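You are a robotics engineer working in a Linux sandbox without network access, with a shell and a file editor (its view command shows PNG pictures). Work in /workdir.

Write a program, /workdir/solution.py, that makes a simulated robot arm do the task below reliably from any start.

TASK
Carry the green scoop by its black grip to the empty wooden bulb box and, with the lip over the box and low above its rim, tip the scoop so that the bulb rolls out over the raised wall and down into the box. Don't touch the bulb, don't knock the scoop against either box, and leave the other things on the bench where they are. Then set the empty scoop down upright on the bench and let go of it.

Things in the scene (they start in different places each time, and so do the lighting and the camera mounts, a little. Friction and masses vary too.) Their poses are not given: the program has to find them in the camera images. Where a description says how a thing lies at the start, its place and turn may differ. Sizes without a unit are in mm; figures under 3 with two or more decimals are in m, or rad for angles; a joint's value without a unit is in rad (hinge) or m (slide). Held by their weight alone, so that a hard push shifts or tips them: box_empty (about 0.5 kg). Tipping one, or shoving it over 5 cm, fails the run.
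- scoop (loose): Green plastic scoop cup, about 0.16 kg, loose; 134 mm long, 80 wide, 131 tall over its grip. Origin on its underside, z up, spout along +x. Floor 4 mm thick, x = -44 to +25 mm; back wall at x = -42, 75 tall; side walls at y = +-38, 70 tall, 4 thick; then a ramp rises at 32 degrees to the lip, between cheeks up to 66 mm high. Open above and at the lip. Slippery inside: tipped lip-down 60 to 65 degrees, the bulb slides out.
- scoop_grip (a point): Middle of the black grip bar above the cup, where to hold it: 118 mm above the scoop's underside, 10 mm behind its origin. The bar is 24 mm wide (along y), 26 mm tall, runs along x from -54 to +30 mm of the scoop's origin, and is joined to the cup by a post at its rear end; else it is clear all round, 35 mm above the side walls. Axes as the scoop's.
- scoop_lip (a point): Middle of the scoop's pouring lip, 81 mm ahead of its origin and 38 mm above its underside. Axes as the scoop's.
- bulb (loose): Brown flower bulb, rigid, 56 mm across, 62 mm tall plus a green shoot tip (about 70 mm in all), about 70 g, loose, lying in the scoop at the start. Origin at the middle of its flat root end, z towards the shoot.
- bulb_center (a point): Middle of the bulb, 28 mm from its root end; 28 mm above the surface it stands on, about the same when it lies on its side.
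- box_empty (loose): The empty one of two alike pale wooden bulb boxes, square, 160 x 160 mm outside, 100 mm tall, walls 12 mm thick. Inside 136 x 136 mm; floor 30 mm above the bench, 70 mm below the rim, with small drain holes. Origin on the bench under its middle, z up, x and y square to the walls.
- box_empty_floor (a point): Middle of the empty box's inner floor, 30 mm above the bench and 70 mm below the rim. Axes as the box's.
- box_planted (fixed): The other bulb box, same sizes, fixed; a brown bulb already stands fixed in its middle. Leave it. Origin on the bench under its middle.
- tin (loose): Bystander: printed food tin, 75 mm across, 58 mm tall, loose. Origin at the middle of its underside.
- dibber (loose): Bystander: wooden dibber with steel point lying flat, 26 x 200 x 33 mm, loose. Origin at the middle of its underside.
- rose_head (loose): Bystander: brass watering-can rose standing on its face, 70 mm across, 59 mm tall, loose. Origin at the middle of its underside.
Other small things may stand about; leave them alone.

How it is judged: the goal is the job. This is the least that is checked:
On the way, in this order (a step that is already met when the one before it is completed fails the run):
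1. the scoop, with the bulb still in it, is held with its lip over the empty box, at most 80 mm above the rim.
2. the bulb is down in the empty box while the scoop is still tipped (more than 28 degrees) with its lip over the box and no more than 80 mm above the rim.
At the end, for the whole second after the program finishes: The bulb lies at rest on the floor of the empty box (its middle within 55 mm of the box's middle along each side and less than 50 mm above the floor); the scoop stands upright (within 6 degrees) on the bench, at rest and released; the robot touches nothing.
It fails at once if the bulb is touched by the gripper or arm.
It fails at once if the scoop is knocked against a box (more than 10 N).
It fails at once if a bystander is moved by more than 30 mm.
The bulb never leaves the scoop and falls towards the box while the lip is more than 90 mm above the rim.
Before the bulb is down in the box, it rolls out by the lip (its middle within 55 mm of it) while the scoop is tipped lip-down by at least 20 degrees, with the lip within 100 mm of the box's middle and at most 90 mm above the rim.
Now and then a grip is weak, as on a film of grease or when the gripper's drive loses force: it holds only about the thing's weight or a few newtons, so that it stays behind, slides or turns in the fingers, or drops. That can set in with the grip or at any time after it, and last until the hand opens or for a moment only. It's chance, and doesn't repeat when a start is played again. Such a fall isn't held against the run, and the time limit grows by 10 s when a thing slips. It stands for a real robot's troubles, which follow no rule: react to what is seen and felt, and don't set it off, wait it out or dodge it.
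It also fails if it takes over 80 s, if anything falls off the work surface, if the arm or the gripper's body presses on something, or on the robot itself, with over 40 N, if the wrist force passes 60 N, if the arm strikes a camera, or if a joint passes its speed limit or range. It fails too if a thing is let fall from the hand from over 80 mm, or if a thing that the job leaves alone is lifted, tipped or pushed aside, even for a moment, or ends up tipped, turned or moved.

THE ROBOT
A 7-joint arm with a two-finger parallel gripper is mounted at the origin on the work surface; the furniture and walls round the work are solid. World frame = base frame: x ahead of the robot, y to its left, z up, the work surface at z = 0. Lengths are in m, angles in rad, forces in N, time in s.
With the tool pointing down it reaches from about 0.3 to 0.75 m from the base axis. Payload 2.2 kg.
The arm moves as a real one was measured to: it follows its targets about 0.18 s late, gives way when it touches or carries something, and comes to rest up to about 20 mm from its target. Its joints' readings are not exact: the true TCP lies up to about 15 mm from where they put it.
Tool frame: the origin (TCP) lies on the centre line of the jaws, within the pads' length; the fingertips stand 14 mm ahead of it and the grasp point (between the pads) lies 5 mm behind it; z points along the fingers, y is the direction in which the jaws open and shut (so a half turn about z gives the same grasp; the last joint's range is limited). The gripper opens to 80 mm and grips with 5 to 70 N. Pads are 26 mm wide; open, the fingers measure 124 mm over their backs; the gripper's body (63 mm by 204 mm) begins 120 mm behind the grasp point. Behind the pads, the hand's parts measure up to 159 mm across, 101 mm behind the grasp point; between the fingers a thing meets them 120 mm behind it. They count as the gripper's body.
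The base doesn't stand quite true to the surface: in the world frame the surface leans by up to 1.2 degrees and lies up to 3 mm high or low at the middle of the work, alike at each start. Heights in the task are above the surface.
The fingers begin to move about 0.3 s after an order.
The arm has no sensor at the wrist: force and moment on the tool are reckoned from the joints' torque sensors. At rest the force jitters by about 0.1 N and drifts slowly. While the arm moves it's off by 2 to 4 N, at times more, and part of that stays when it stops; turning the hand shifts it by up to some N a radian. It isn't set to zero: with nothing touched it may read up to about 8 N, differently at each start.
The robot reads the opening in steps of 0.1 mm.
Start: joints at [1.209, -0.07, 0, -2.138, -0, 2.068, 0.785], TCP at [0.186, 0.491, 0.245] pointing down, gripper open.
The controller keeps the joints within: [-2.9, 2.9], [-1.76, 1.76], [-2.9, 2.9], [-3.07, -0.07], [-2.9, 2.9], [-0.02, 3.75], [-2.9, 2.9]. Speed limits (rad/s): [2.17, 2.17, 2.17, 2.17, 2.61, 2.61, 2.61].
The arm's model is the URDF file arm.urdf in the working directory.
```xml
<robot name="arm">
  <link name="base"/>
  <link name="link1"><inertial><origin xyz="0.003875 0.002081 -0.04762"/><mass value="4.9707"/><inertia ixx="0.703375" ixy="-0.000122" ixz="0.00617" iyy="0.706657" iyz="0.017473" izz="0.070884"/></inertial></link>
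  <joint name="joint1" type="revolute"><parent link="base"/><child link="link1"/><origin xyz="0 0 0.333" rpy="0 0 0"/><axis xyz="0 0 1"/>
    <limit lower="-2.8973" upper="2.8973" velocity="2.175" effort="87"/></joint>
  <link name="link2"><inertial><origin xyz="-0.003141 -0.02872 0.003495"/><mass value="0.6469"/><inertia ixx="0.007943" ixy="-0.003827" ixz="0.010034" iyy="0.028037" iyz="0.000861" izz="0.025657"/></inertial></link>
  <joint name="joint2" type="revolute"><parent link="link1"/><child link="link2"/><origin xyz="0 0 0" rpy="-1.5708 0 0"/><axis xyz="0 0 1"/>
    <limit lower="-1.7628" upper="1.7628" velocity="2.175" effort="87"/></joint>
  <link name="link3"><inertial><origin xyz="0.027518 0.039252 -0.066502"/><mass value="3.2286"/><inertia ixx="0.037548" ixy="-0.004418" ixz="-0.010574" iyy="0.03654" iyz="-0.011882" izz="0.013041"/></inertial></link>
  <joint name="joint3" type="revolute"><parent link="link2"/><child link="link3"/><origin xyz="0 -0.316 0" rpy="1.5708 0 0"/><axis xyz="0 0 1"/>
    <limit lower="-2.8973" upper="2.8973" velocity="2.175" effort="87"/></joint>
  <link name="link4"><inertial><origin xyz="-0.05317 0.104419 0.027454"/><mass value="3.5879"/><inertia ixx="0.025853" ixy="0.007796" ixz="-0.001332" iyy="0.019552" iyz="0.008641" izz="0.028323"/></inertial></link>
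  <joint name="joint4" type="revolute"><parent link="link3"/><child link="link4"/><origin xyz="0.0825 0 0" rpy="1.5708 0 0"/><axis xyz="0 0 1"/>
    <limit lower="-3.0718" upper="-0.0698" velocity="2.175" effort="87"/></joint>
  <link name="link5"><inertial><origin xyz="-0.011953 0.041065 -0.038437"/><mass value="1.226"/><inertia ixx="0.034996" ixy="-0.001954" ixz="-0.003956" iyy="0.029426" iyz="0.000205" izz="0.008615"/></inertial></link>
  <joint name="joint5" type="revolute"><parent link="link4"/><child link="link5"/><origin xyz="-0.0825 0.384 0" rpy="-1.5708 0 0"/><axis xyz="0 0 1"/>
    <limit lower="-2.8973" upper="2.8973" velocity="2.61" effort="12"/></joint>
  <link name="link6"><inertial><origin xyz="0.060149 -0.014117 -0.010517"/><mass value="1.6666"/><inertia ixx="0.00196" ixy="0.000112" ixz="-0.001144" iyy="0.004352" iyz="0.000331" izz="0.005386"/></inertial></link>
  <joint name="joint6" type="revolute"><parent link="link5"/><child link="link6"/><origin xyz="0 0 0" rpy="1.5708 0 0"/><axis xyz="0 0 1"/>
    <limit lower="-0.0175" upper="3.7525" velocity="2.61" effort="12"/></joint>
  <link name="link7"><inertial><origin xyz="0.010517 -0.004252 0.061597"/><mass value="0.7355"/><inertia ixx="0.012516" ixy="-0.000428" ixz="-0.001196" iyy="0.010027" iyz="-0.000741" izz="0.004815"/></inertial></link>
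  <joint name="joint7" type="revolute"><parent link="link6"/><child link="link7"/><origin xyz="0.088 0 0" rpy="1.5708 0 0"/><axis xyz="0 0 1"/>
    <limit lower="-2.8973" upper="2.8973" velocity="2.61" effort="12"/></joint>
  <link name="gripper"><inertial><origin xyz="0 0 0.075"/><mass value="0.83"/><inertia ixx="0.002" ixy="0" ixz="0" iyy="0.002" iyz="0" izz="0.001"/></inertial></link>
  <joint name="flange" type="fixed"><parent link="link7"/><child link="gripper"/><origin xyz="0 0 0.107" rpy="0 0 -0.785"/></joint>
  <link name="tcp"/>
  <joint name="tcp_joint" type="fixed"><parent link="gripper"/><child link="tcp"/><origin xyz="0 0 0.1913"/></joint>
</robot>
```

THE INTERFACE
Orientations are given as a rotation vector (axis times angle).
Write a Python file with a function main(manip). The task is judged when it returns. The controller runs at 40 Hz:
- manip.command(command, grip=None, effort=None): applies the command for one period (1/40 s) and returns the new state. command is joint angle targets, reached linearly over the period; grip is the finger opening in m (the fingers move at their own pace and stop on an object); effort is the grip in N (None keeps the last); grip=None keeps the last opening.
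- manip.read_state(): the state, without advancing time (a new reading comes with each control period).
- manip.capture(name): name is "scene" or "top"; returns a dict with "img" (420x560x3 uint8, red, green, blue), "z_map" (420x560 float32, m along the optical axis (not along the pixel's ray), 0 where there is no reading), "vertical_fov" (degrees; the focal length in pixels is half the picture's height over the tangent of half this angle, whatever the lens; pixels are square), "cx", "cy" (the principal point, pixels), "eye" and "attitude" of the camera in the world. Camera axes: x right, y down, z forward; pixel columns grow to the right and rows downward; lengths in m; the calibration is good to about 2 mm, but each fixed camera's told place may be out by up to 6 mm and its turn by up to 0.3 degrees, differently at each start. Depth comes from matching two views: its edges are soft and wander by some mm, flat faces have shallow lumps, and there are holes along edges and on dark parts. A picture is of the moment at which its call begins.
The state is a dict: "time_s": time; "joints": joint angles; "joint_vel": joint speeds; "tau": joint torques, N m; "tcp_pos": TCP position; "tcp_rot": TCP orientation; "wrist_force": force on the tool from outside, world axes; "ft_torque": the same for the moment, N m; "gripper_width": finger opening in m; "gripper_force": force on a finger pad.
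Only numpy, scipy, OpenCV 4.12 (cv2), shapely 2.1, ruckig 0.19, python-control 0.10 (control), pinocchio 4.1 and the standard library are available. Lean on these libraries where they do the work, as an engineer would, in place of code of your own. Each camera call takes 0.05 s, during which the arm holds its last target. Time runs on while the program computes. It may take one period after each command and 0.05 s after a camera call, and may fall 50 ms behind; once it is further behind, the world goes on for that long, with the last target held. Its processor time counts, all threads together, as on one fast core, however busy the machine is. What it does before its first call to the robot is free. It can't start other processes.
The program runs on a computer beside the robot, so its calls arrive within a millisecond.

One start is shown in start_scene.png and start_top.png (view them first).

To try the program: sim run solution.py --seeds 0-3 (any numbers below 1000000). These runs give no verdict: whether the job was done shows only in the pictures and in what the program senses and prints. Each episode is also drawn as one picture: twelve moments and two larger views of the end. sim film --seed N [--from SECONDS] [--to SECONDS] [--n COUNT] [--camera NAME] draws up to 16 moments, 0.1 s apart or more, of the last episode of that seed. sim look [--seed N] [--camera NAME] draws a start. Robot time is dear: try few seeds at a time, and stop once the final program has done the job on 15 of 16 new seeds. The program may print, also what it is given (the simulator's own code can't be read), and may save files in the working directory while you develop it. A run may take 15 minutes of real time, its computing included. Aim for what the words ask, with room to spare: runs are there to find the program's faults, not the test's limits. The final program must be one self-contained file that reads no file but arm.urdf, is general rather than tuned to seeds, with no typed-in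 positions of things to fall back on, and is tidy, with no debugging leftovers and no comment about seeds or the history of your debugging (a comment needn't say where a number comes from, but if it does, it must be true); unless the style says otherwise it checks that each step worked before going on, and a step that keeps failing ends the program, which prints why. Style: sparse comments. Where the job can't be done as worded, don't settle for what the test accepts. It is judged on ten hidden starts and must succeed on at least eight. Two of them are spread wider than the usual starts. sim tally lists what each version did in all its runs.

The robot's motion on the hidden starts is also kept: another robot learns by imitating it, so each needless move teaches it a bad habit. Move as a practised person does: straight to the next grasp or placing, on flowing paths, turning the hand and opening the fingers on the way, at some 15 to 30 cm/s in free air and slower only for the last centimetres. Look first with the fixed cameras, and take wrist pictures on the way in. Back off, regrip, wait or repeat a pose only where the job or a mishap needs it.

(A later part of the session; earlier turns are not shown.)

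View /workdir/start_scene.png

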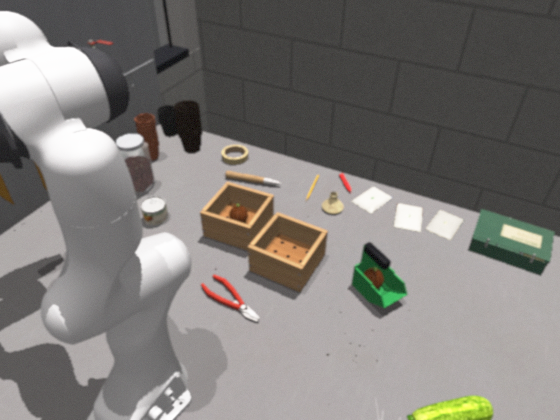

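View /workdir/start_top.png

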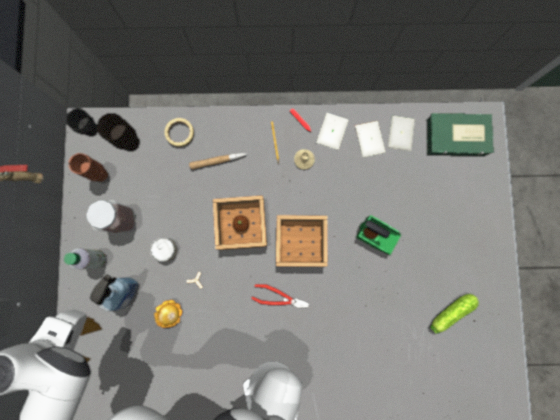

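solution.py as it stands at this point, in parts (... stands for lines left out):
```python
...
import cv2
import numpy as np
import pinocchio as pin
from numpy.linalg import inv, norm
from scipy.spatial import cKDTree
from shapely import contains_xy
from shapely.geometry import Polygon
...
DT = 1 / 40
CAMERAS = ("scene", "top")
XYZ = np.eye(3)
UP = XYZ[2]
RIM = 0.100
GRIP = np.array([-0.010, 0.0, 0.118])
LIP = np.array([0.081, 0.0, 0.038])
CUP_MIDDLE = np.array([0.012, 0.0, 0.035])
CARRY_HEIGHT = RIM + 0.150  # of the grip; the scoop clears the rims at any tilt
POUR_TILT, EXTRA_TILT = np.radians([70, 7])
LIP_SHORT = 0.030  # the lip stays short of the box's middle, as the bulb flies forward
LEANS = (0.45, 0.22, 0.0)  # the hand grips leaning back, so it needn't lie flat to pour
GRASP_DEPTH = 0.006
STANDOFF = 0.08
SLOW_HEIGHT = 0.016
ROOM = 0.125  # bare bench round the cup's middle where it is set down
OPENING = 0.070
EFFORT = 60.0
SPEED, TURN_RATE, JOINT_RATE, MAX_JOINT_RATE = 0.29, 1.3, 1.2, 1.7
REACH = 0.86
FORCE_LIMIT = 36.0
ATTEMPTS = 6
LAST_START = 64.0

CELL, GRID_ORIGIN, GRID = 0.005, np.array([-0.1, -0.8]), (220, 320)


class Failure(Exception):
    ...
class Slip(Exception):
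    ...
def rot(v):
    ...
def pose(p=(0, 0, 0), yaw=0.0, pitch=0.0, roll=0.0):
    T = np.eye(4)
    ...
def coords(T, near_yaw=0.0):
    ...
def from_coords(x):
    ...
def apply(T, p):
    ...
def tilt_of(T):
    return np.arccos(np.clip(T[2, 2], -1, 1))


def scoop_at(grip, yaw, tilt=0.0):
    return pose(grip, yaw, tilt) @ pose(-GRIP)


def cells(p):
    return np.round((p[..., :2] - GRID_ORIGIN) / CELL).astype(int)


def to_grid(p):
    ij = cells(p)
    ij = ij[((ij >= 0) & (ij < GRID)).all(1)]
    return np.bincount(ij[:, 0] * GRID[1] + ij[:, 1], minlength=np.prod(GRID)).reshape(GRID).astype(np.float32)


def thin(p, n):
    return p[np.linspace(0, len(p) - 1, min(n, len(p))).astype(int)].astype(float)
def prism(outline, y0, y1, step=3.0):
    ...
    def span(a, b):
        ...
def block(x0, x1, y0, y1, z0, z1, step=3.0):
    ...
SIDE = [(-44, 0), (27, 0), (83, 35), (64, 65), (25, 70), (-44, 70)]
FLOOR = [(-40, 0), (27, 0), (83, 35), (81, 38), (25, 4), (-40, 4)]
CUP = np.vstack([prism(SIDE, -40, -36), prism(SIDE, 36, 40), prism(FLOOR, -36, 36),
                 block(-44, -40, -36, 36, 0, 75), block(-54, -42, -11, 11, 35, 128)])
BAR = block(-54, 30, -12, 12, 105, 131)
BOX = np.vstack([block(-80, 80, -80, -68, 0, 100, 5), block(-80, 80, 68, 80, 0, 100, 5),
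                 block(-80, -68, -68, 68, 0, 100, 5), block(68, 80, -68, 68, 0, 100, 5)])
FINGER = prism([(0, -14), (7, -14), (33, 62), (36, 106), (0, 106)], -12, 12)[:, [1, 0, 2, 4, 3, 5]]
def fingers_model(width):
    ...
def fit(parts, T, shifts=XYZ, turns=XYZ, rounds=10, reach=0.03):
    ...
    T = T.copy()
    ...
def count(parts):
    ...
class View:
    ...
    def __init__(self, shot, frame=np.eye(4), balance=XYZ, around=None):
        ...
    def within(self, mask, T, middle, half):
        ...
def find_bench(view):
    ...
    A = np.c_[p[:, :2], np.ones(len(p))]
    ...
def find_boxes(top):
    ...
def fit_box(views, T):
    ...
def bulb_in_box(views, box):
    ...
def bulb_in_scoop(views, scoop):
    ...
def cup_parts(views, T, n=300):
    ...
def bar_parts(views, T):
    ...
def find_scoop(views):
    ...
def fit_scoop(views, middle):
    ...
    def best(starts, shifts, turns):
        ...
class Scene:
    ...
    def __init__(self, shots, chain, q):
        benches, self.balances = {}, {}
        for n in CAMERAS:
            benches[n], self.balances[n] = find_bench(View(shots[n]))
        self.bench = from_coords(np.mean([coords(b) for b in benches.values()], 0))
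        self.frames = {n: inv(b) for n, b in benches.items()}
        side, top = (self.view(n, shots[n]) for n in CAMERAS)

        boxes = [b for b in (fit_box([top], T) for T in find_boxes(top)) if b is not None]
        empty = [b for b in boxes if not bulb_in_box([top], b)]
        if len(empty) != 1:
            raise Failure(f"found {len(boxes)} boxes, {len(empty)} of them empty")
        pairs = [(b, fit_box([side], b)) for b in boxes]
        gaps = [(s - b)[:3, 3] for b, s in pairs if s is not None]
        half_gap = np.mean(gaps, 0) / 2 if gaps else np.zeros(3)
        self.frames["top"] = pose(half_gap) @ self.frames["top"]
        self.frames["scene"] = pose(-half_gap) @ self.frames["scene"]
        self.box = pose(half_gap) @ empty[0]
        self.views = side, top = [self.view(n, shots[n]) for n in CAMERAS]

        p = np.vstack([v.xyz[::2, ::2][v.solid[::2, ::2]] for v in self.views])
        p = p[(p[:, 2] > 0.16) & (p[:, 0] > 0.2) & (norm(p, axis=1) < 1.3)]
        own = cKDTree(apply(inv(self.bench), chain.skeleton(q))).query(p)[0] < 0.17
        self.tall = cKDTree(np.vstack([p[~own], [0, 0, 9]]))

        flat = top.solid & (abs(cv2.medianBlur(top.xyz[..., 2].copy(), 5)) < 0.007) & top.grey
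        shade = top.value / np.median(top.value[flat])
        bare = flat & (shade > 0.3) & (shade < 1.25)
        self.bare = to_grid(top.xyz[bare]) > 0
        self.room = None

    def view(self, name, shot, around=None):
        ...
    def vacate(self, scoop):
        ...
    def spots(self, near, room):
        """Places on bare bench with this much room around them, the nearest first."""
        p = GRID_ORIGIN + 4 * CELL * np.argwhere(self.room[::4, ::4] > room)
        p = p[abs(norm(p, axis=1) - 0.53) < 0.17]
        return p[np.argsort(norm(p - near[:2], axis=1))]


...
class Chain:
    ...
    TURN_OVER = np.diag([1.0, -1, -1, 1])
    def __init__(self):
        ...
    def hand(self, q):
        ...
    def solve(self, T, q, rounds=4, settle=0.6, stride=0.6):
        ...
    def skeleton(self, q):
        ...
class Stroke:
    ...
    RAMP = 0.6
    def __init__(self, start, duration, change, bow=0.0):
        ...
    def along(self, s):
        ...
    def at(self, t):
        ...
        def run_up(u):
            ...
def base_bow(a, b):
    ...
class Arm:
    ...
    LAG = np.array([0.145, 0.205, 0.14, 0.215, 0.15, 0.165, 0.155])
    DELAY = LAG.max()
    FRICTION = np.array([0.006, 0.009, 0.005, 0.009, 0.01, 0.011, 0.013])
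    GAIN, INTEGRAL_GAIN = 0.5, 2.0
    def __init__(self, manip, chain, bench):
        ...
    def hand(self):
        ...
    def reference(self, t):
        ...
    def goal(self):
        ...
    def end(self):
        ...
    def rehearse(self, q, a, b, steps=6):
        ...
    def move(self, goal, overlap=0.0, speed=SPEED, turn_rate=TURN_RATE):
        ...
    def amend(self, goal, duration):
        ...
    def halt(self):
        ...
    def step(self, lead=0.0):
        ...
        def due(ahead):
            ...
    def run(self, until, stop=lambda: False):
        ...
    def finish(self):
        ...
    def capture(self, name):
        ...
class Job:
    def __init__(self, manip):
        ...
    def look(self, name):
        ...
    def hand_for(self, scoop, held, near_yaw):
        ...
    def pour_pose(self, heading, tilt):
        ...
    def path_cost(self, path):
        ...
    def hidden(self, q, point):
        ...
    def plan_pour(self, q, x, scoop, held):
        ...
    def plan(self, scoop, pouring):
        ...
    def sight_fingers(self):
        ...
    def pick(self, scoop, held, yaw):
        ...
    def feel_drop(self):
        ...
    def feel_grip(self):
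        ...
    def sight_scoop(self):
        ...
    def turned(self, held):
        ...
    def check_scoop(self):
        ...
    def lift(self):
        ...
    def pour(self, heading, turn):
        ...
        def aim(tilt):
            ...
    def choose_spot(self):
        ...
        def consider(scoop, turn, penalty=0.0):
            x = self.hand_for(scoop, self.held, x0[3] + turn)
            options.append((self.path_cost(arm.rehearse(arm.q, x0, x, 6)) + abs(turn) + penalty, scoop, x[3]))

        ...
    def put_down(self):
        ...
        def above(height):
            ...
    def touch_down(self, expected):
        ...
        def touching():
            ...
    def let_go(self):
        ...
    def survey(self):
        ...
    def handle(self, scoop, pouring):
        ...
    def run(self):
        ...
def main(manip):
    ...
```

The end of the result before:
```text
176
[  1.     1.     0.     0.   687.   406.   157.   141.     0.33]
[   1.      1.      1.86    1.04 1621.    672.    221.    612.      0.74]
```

```bash
cd /workdir; sim run solution.py --seeds 7000-7007 | grep -v -e drawn -e printed; sim run solution.py --seeds 7008-7015 | grep -v -e drawn -e printed; python3 - <<'E'
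import cv2,glob,numpy as np
ims=[]
for s in range(7000,7016):
    im=cv2.imread(glob.glob('pics/film_*_%d.png'%s)[0]);h=im.shape[0]
    t=np.hstack([im[h-450+100:h-20,120:470],im[h-450+100:h-20,780:1090]]);cv2.putText(t,str(s),(3,18),0,.6,(0,255,255),2);ims.append(t)
ims+=[0*t]*2
cv2.imwrite('v.png',np.vstack([np.hstack(ims[i*3:i*3+3]) for i in range(6)]))
E
```

View /workdir/v.png

```text
seed 7000: ran (23.56 s, 1.63 s of it while the program computed)
  peaks (forces smoothed over 0.04 s; joint_speed as a share of its limit): {'wrist_N': 4.78, 'joint_speed': 0.51}
    slip at 7.5 s: the fingers have lost their force
    done: the bulb is in the box and the scoop stands on the bench
seed 7001: ran (19.52 s, 1.32 s of it while the program computed)
  peaks (forces smoothed over 0.04 s; joint_speed as a share of its limit): {'wrist_N': 5.9, 'joint_speed': 0.42}
    done: the bulb is in the box and the scoop stands on the bench
seed 7002: ran (19.64 s, 0.84 s of it while the program computed)
  peaks (forces smoothed over 0.04 s; joint_speed as a share of its limit): {'wrist_N': 4.21, 'joint_speed': 0.47}
    done: the bulb is in the box and the scoop stands on the bench
seed 7003: ran (16.77 s, 0.97 s of it while the program computed)
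  peaks (forces smoothed over 0.04 s; joint_speed as a share of its limit): {'wrist_N': 6.89, 'joint_speed': 0.37}
    done: the bulb is in the box and the scoop stands on the bench
seed 7004: ran (16.54 s, 0.59 s of it while the program computed)
  peaks (forces smoothed over 0.04 s; joint_speed as a share of its limit): {'wrist_N': 6.12, 'joint_speed': 0.47}
    done: the bulb is in the box and the scoop stands on the bench
seed 7005: ran (17.07 s, 0.57 s of it while the program computed)
  peaks (forces smoothed over 0.04 s; joint_speed as a share of its limit): {'wrist_N': 4.34, 'joint_speed': 0.41}
    done: the bulb is in the box and the scoop stands on the bench
seed 7006: ran (18.7 s, 0.75 s of it while the program computed)
  peaks (forces smoothed over 0.04 s; joint_speed as a share of its limit): {'wrist_N': 5.68, 'joint_speed': 0.36}
    done: the bulb is in the box and the scoop stands on the bench
seed 7007: ran (16.25 s, 0.6 s of it while the program computed)
  peaks (forces smoothed over 0.04 s; joint_speed as a share of its limit): {'wrist_N': 4.47, 'joint_speed': 0.44}
    done: the bulb is in the box and the scoop stands on the bench
8 run
seed 7008: ran (20.22 s, 0.84 s of it while the program computed)
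  peaks (forces smoothed over 0.04 s; joint_speed as a share of its limit): {'wrist_N': 7.72, 'joint_speed': 0.48}
    done: the bulb is in the box and the scoop stands on the bench
seed 7009: ran (17.33 s, 0.91 s of it while the program computed)
  peaks (forces smoothed over 0.04 s; joint_speed as a share of its limit): {'wrist_N': 5.81, 'joint_speed': 0.46}
    done: the bulb is in the box and the scoop stands on the bench
seed 7010: ran (18.07 s, 0.99 s of it while the program computed)
  peaks (forces smoothed over 0.04 s; joint_speed as a share of its limit): {'wrist_N': 5.75, 'joint_speed': 0.38}
    done: the bulb is in the box and the scoop stands on the bench
seed 7011: ran (16.51 s, 0.86 s of it while the program computed)
  peaks (forces smoothed over 0.04 s; joint_speed as a share of its limit): {'wrist_N': 7.58, 'joint_speed': 0.44}
    done: the bulb is in the box and the scoop stands on the bench
seed 7012: ran (22.52 s, 0.92 s of it while the program computed)
  peaks (forces smoothed over 0.04 s; joint_speed as a share of its limit): {'wrist_N': 7.26, 'joint_speed': 0.37}
    slip at 5.8 s: the fingers have lost their force
    done: the bulb is in the box and the scoop stands on the bench
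seed 7013: ran (16.35 s, 0.6 s of it while the program computed)
  peaks (forces smoothed over 0.04 s; joint_speed as a share of its limit): {'wrist_N': 4.32, 'joint_speed': 0.46}
    done: the bulb is in the box and the scoop stands on the bench
seed 7014: ran (22.0 s, 1.4 s of it while the program computed)
  peaks (forces smoothed over 0.04 s; joint_speed as a share of its limit): {'wrist_N': 7.84, 'joint_speed': 0.44}
    slip at 6.5 s: the fingers have lost their force
    done: the bulb is in the box and the scoop stands on the bench
seed 7015: ran (16.79 s, 1.52 s of it while the program computed)
  peaks (forces smoothed over 0.04 s; joint_speed as a share of its limit): {'wrist_N': 5.35, 'joint_speed': 0.43}
    done: the bulb is in the box and the scoop stands on the bench
8 run
```

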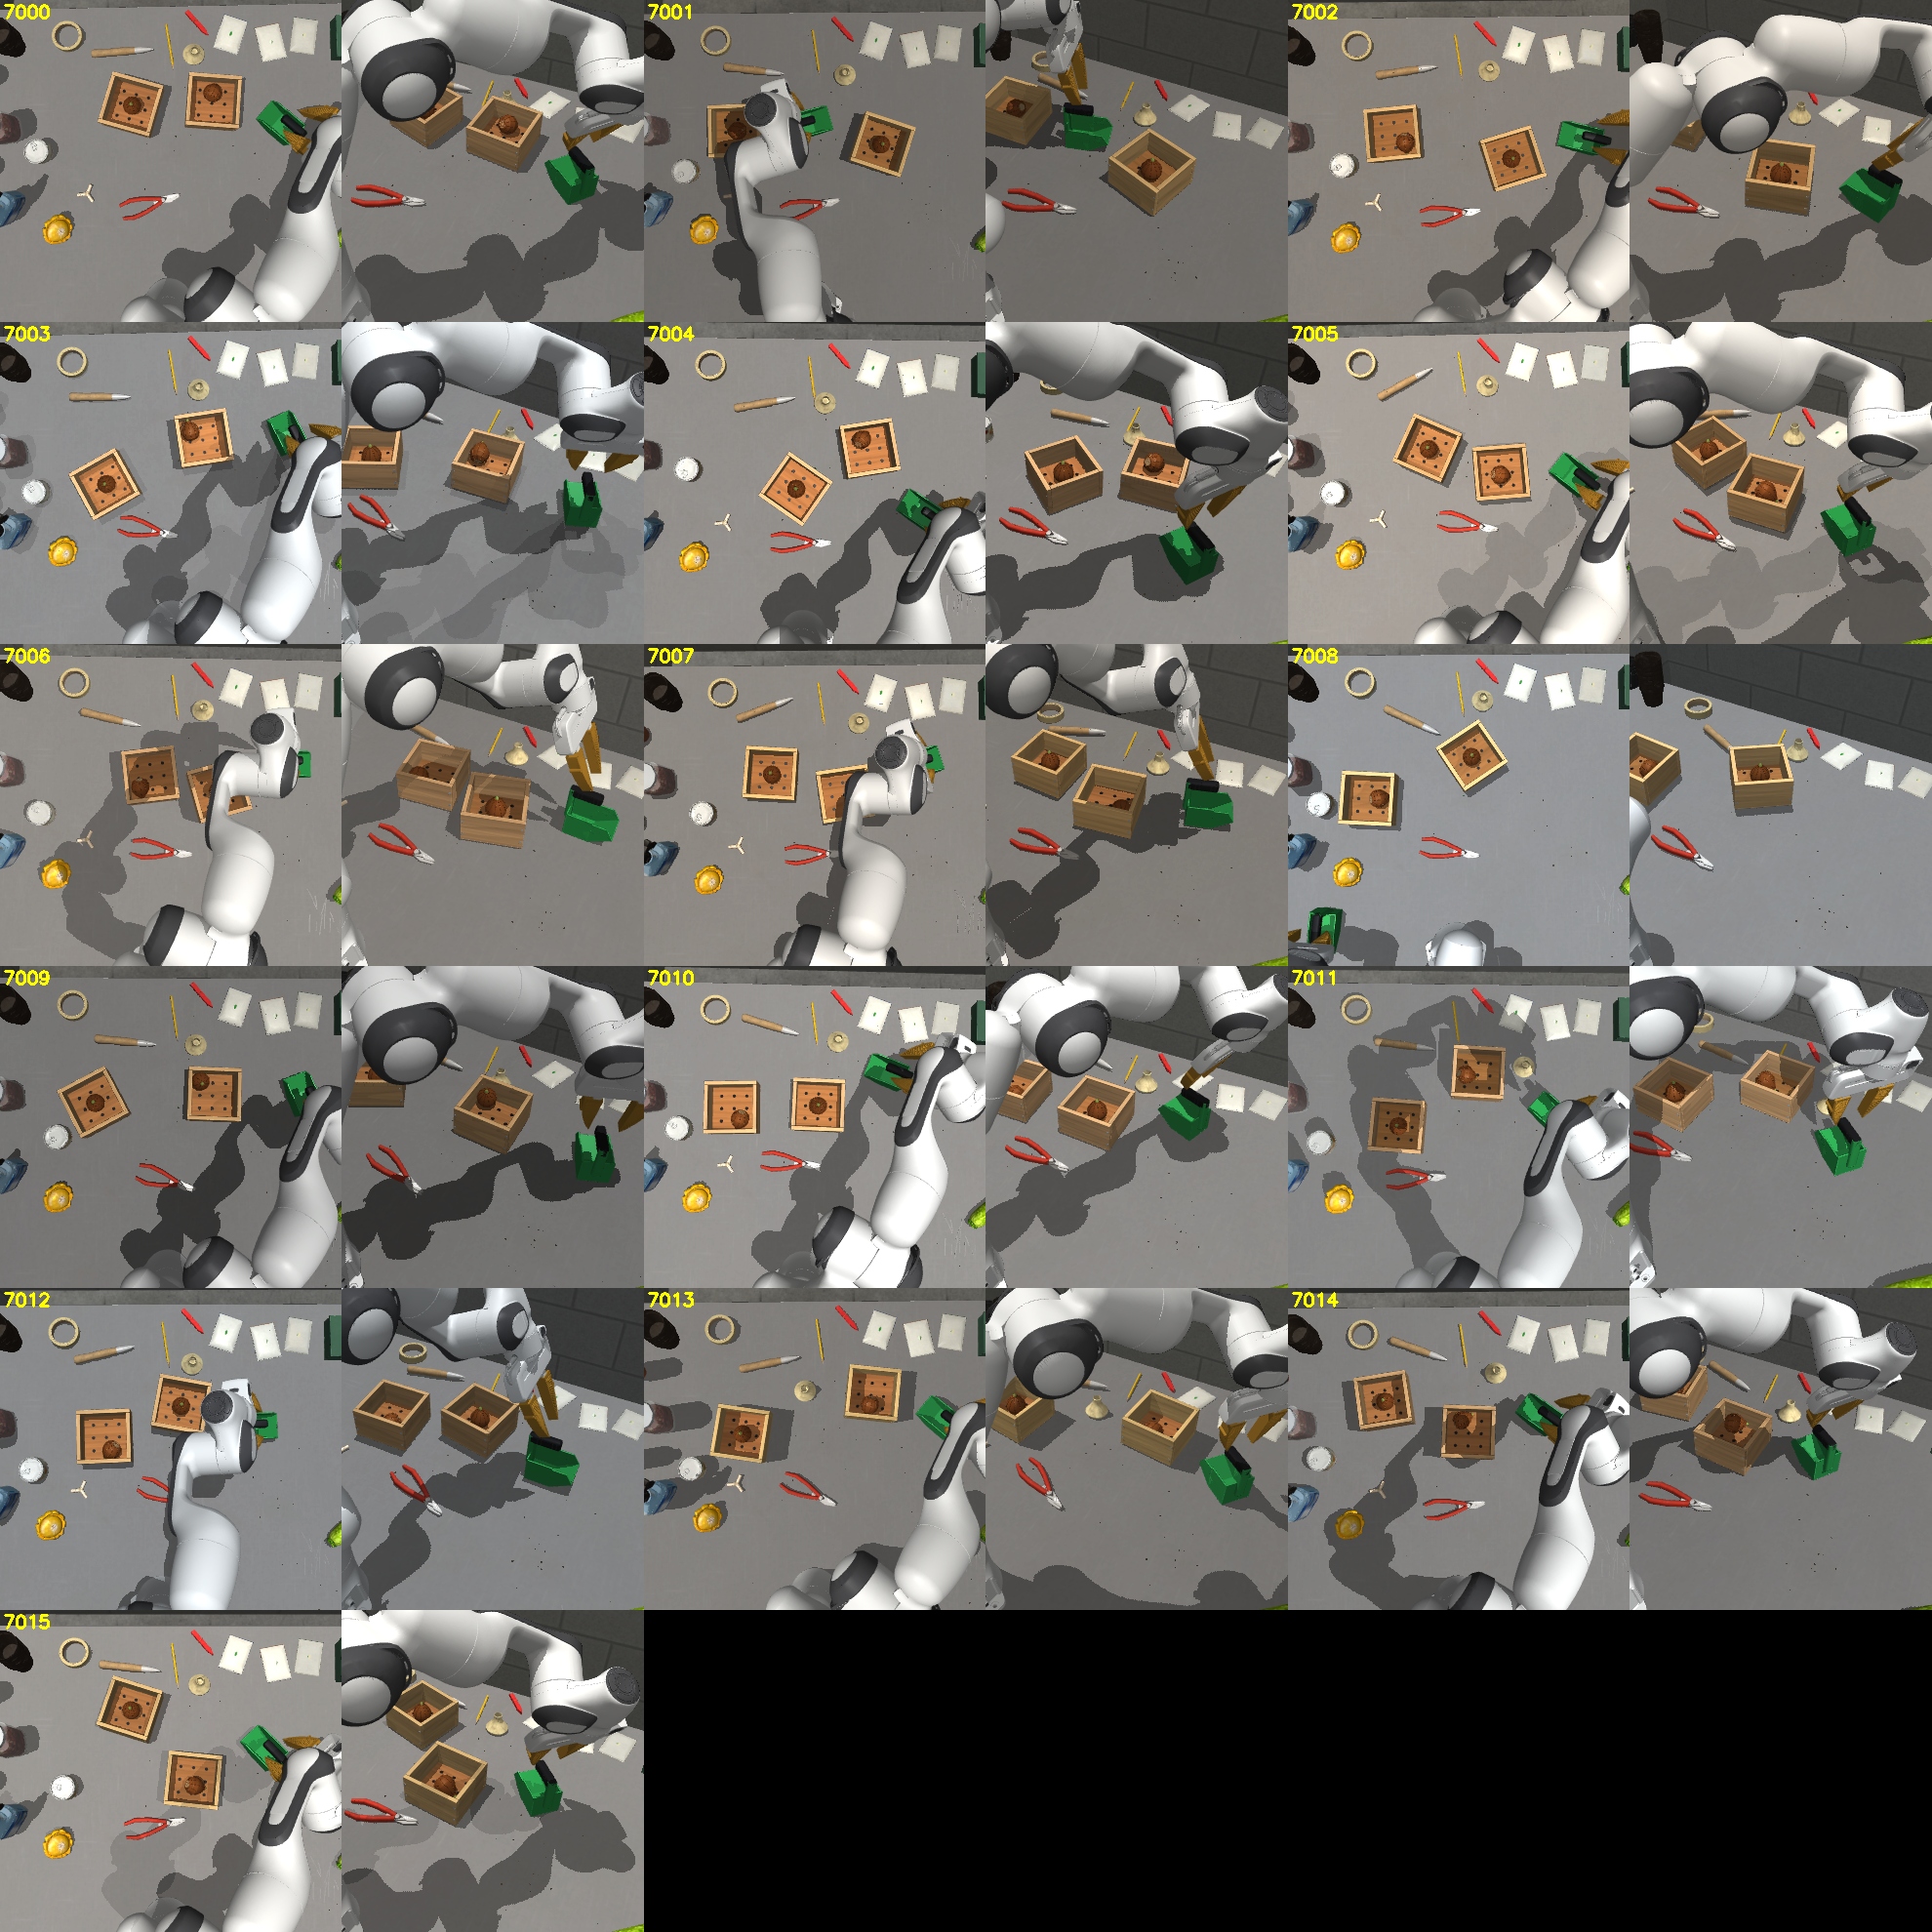

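```bash
cd /workdir; sim film --seed 7008 --from 12 --to 16.5 --n 16 --camera top; cp $(ls pics/film_*_7008.png) v2.png
```

View /workdir/pics/part_5_7008.png

View /workdir/v2.png

```text
picture: /workdir/pics/part_5_7008.png
```

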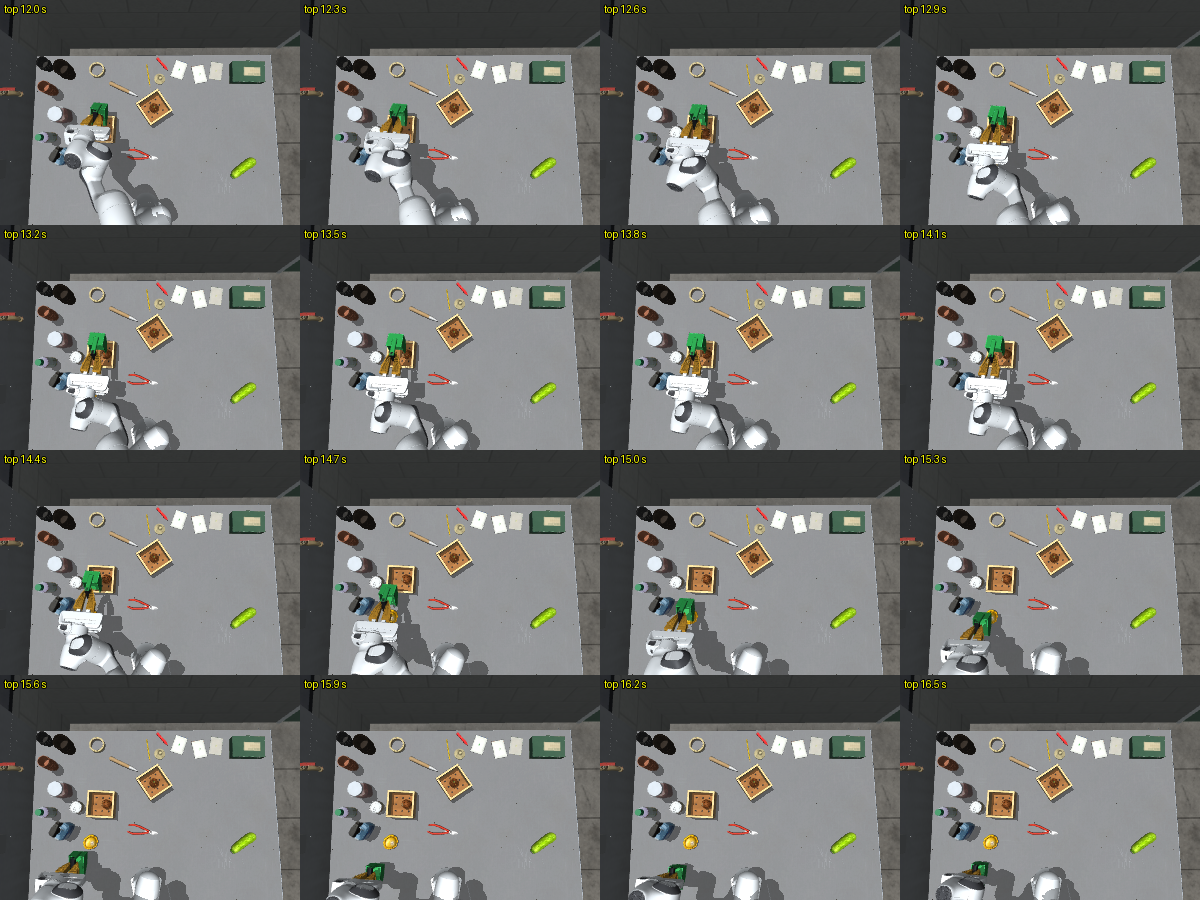

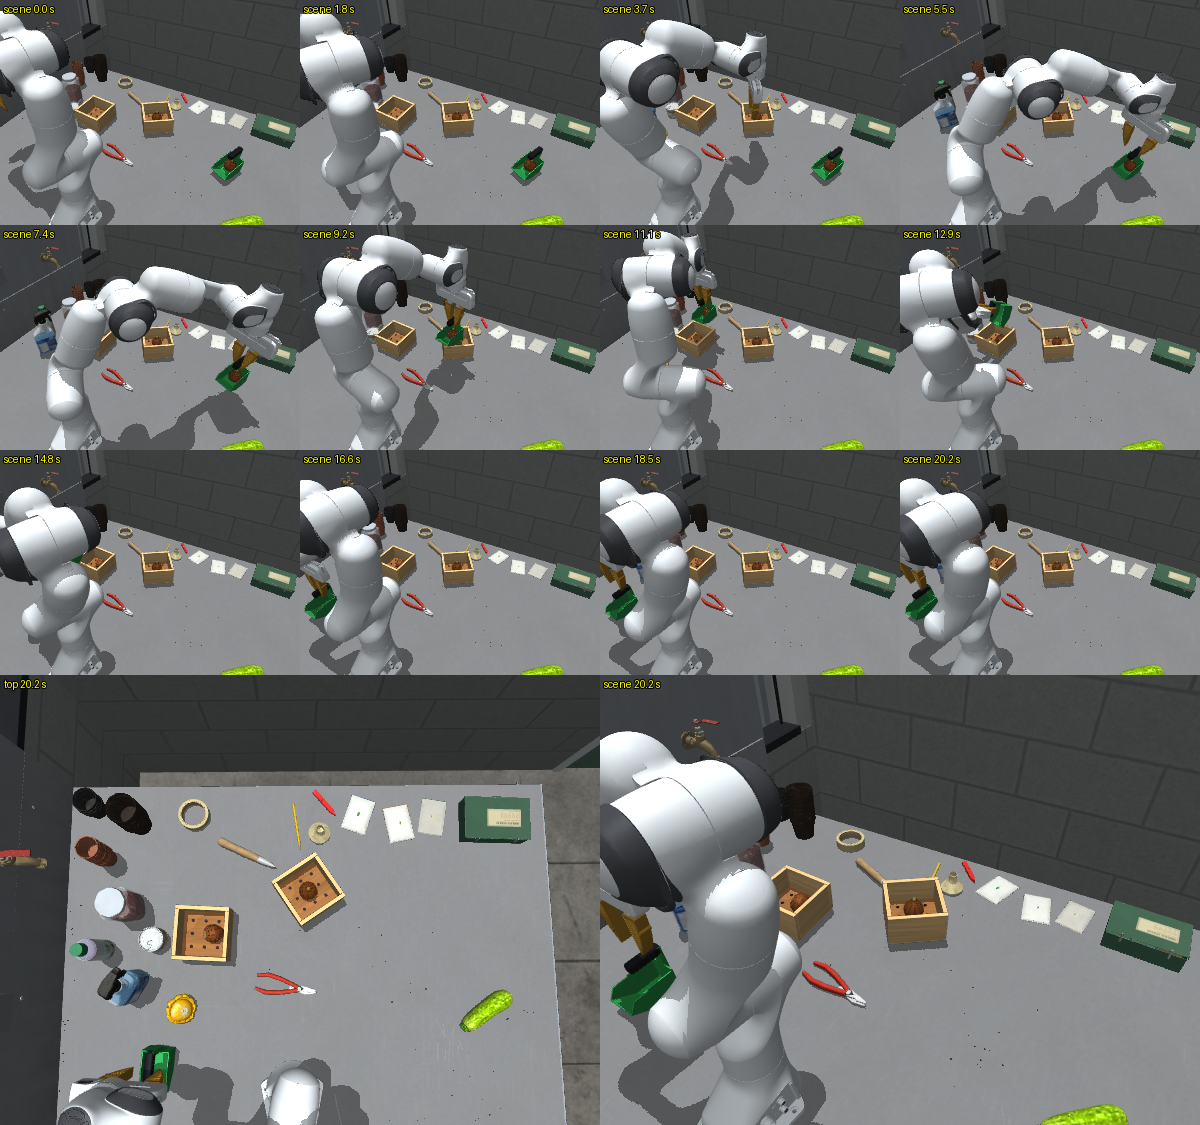

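```bash
cd /workdir; python3 - <<'E'
exec(open('ed.py').read())
rep("p = p[abs(norm(p, axis=1) - 0.53) < 0.17]","p = p[(abs(norm(p, axis=1) - 0.53) < 0.17) & (p[:, 0] > MAPPED_FROM + 0.05)]")
rep("(p[:, 0] > 0.2)","(p[:, 0] > MAPPED_FROM)")
rep("REACH = 0.86","REACH = 0.86\nMAPPED_FROM = 0.2  # behind this x the arm hides too much from the cameras")
rep("""            options.append((self.path_cost(arm.rehearse(arm.q, x0, x, 6)) + abs(turn) + penalty, scoop, x[3]))
""","""            route = np.linspace(here, [*scoop[:2, 3], here[2]], 8)[1:]
            penalty += 100 * max(0.17 - self.scene.tall.query(route, distance_upper_bound=0.2)[0].min(), 0)
            options.append((self.path_cost(arm.rehearse(arm.q, x0, x, 6)) + abs(turn) + penalty, scoop, x[3]))
""")
rep("""def cells(p):
    return np.round((p[..., :2] - GRID_ORIGIN) / CELL).astype(int)


def to_grid(p):
    ij = cells(p)
""","""def to_grid(p):
    ij = np.round((p[:, :2] - GRID_ORIGIN) / CELL).astype(int)
""")
save()
E
OMP_NUM_THREADS=1 OPENBLAS_NUM_THREADS=1 python3 off3.py 80 | tail; sim run solution.py --seeds 7008-7008 | grep -v printed; sim run solution.py --seeds 9000-9007 | grep -v -e drawn -e printed; sim run solution.py --seeds 9008-9015 | grep -v -e drawn -e printed; python3 - <<'E'
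import cv2,glob,os,numpy as np
ims=[]
for s in [*range(9000,9016),7008]:
    im=cv2.imread(max(glob.glob('pics/film_*_%d.png'%s),key=os.path.getmtime));h=im.shape[0]
    t=np.hstack([im[h-450+100:h-50,100:470],im[h-450+100:h-50,780:1070]]);cv2.putText(t,str(s),(3,18),0,.6,(0,255,255),2);ims.append(t)
ims+=[0*t]
cv2.imwrite('v.png',np.vstack([np.hstack(ims[i*3:i*3+3]) for i in range(6)]))
E
```

View /workdir/v.png

```text
27 [ 0.37 -0.31] [0.55 0.28] lean 0.45 turn 1.7 T 13.8 v 0.78 err 0.0 margin 0.69 q4 -1.50 gap 0.14 cpu 0.19 0.058 0.32
76 [ 0.51 -0.45] [0.38 0.18] lean 0.00 turn 0.7 T 14.6 v 1.22 err 0.0 margin 0.19 q4 -1.51 gap 0.18 cpu 0.21 0.038 0.15
bad 0
seed 7008: ran (24.35 s, 0.8 s of it while the program computed)
  peaks (forces smoothed over 0.04 s; joint_speed as a share of its limit): {'wrist_N': 5.98, 'joint_speed': 0.48}
    slip at 6.6 s: the fingers have lost their force
    done: the bulb is in the box and the scoop stands on the bench
seed 7008 drawn, picture: /workdir/pics/film_111_7008.png
1 run
seed 9000: ran (16.9 s, 0.85 s of it while the program computed)
  peaks (forces smoothed over 0.04 s; joint_speed as a share of its limit): {'wrist_N': 6.07, 'joint_speed': 0.4}
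    done: the bulb is in the box and the scoop stands on the bench
seed 9001: ran (18.4 s, 0.95 s of it while the program computed)
  peaks (forces smoothed over 0.04 s; joint_speed as a share of its limit): {'wrist_N': 7.22, 'joint_speed': 0.46}
    done: the bulb is in the box and the scoop stands on the bench
seed 9002: ran (18.77 s, 0.92 s of it while the program computed)
  peaks (forces smoothed over 0.04 s; joint_speed as a share of its limit): {'wrist_N': 5.29, 'joint_speed': 0.33}
    done: the bulb is in the box and the scoop stands on the bench
seed 9003: ran (19.54 s, 0.87 s of it while the program computed)
  peaks (forces smoothed over 0.04 s; joint_speed as a share of its limit): {'wrist_N': 4.32, 'joint_speed': 0.34}
    done: the bulb is in the box and the scoop stands on the bench
seed 9004: ran (19.44 s, 0.67 s of it while the program computed)
  peaks (forces smoothed over 0.04 s; joint_speed as a share of its limit): {'wrist_N': 3.97, 'joint_speed': 0.39}
    done: the bulb is in the box and the scoop stands on the bench
seed 9005: ran (19.54 s, 0.99 s of it while the program computed)
  peaks (forces smoothed over 0.04 s; joint_speed as a share of its limit): {'wrist_N': 6.35, 'joint_speed': 0.49}
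    done: the bulb is in the box and the scoop stands on the bench
seed 9006: ran (19.98 s, 1.41 s of it while the program computed)
  peaks (forces smoothed over 0.04 s; joint_speed as a share of its limit): {'wrist_N': 4.63, 'joint_speed': 0.46}
    done: the bulb is in the box and the scoop stands on the bench
seed 9007: ran (18.46 s, 1.28 s of it while the program computed)
  peaks (forces smoothed over 0.04 s; joint_speed as a share of its limit): {'wrist_N': 5.2, 'joint_speed': 0.48}
    done: the bulb is in the box and the scoop stands on the bench
8 run
seed 9008: ran (18.22 s, 1.49 s of it while the program computed)
  peaks (forces smoothed over 0.04 s; joint_speed as a share of its limit): {'wrist_N': 5.25, 'joint_speed': 0.47}
    done: the bulb is in the box and the scoop stands on the bench
seed 9009: ran (17.82 s, 1.23 s of it while the program computed)
  peaks (forces smoothed over 0.04 s; joint_speed as a share of its limit): {'wrist_N': 5.23, 'joint_speed': 0.41}
    done: the bulb is in the box and the scoop stands on the bench
seed 9010: ran (18.47 s, 1.48 s of it while the program computed)
  peaks (forces smoothed over 0.04 s; joint_speed as a share of its limit): {'wrist_N': 5.98, 'joint_speed': 0.46}
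    done: the bulb is in the box and the scoop stands on the bench
seed 9011: ran (17.51 s, 1.16 s of it while the program computed)
  peaks (forces smoothed over 0.04 s; joint_speed as a share of its limit): {'wrist_N': 5.72, 'joint_speed': 0.42}
    done: the bulb is in the box and the scoop stands on the bench
seed 9012: ran (18.05 s, 1.07 s of it while the program computed)
  peaks (forces smoothed over 0.04 s; joint_speed as a share of its limit): {'wrist_N': 5.2, 'joint_speed': 0.47}
    done: the bulb is in the box and the scoop stands on the bench
seed 9013: ran (17.65 s, 0.9 s of it while the program computed)
  peaks (forces smoothed over 0.04 s; joint_speed as a share of its limit): {'wrist_N': 6.23, 'joint_speed': 0.5}
    done: the bulb is in the box and the scoop stands on the bench
seed 9014: ran (18.33 s, 0.86 s of it while the program computed)
  peaks (forces smoothed over 0.04 s; joint_speed as a share of its limit): {'wrist_N': 8.23, 'joint_speed': 0.51}
    done: the bulb is in the box and the scoop stands on the bench
seed 9015: ran (18.52 s, 1.84 s of it while the program computed)
  peaks (forces smoothed over 0.04 s; joint_speed as a share of its limit): {'wrist_N': 5.44, 'joint_speed': 0.41}
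    done: the bulb is in the box and the scoop stands on the bench
8 run
```

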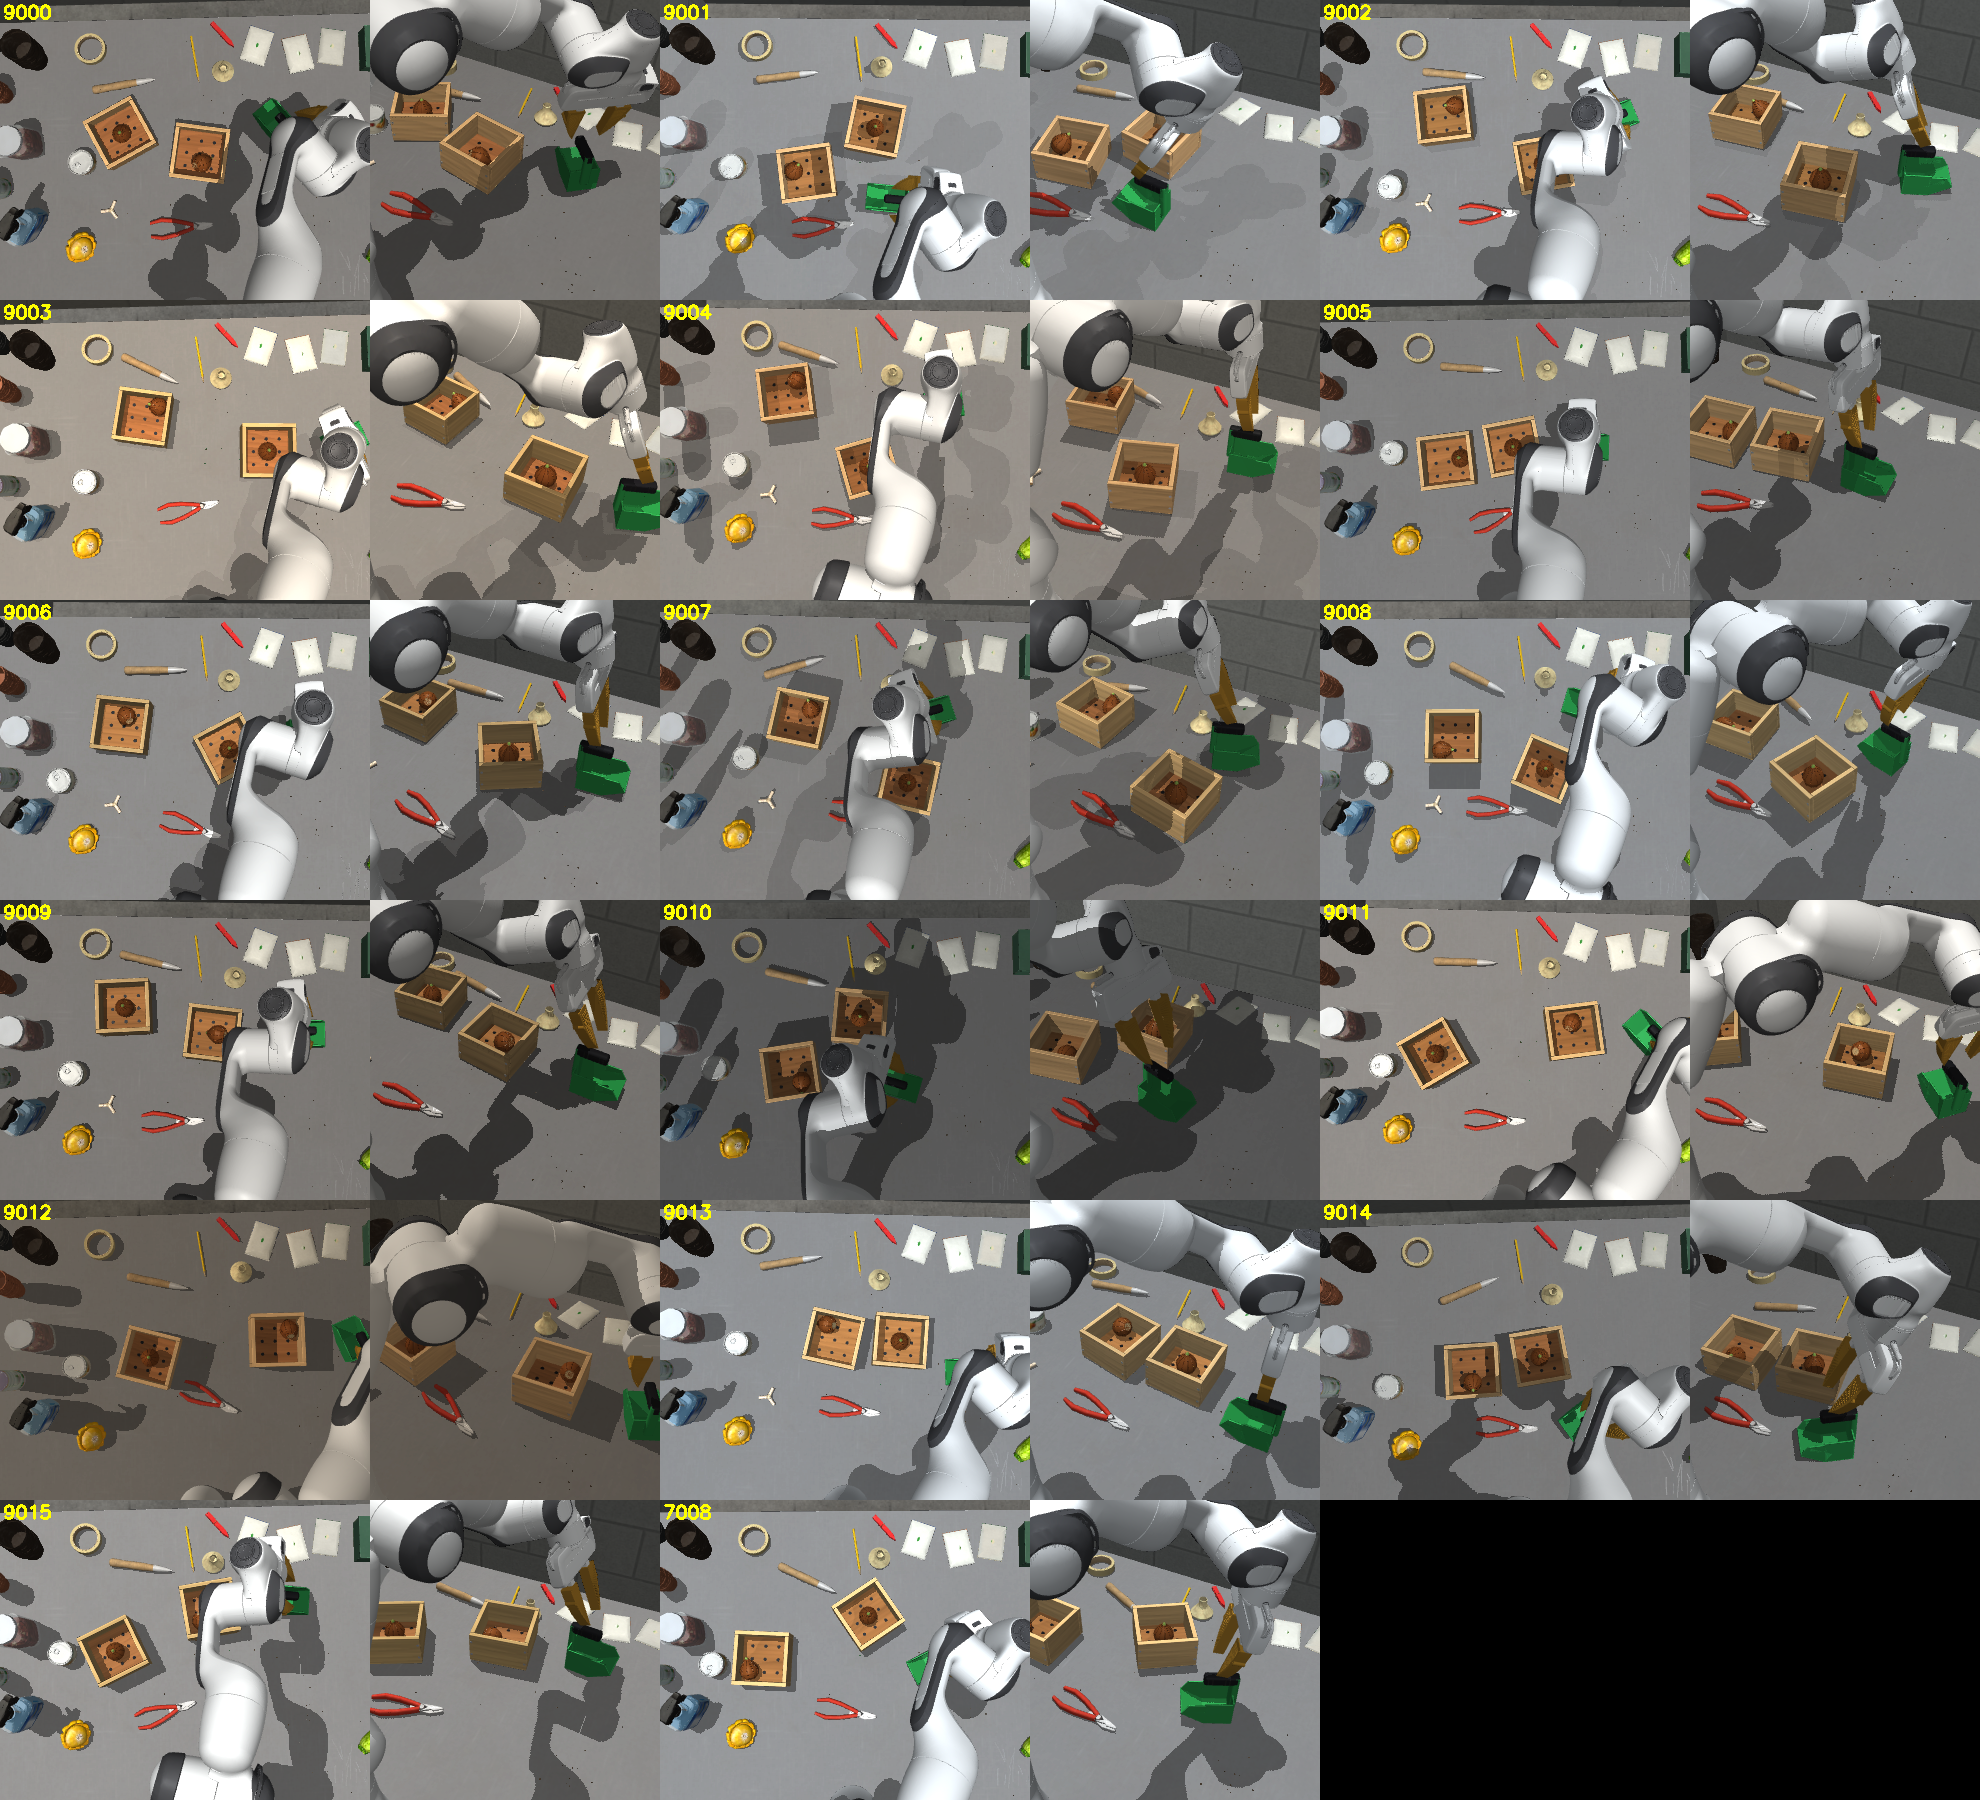

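```bash
cd /workdir; sim tally solution.py | tail -15; mkdir -p dev; for f in *.py *.sh m_*.png v*.png data; do [ $f != solution.py ] && mv $f dev/; done; rm -rf __pycache__; ls; grep -nE "seed|pickle|open\(" solution.py; awk 'length>120' solution.py | wc -l
```

```text
versions 1-7: 28 runs
version 8, dev.py: 1 runs, on seeds 13; peak wrist force 7 N, highest fall 68 mm, largest shift of a thing to be left alone 0 mm
version 9, dev.py: 1 runs, on seeds 3; peak wrist force 5 N, highest fall 79 mm, largest shift of a thing to be left alone 0 mm
version 10, dev.py: 1 runs, on seeds 5; peak wrist force 4 N, highest fall 99 mm, largest shift of a thing to be left alone 0 mm
version 11, dev.py: 1 runs, on seeds 4; peak wrist force 4 N, highest fall 97 mm, largest shift of a thing to be left alone 0 mm
version 12, dev.py: 1 runs, on seeds 9; peak wrist force 14 N, highest fall 101 mm, largest shift of a thing to be left alone 0 mm
version 13, grab.py: 31 runs, on seeds 100-129,5003; peak wrist force 0 N, highest fall 0 mm, largest shift of a thing to be left alone 0 mm
version 14, dev.py: 1 runs, on seeds 101; peak wrist force 6 N, highest fall 81 mm, largest shift of a thing to be left alone 0 mm
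version 15, dev.py: 10 runs, on seeds 116-125; peak wrist force 10 N, highest fall 117 mm, largest shift of a thing to be left alone 0 mm
version 16, dev.py: 3 runs, on seeds 101-103; peak wrist force 10 N, highest fall 98 mm, largest shift of a thing to be left alone 0 mm
version 17, solution.py: 16 runs, on seeds 5000-5015; peak wrist force 9 N, highest fall 116 mm, largest shift of a thing to be left alone 0 mm
version 18, solution.py: 16 runs, on seeds 7000-7015; peak wrist force 8 N, highest fall 111 mm, largest shift of a thing to be left alone 0 mm
version 19, solution.py as it stands: 17 runs, on seeds 7008,9000-9015; peak wrist force 8 N, highest fall 113 mm, largest shift of a thing to be left alone 0 mm
arm.urdf
dev
pics
solution.py
start_scene.png
start_top.png
0
```

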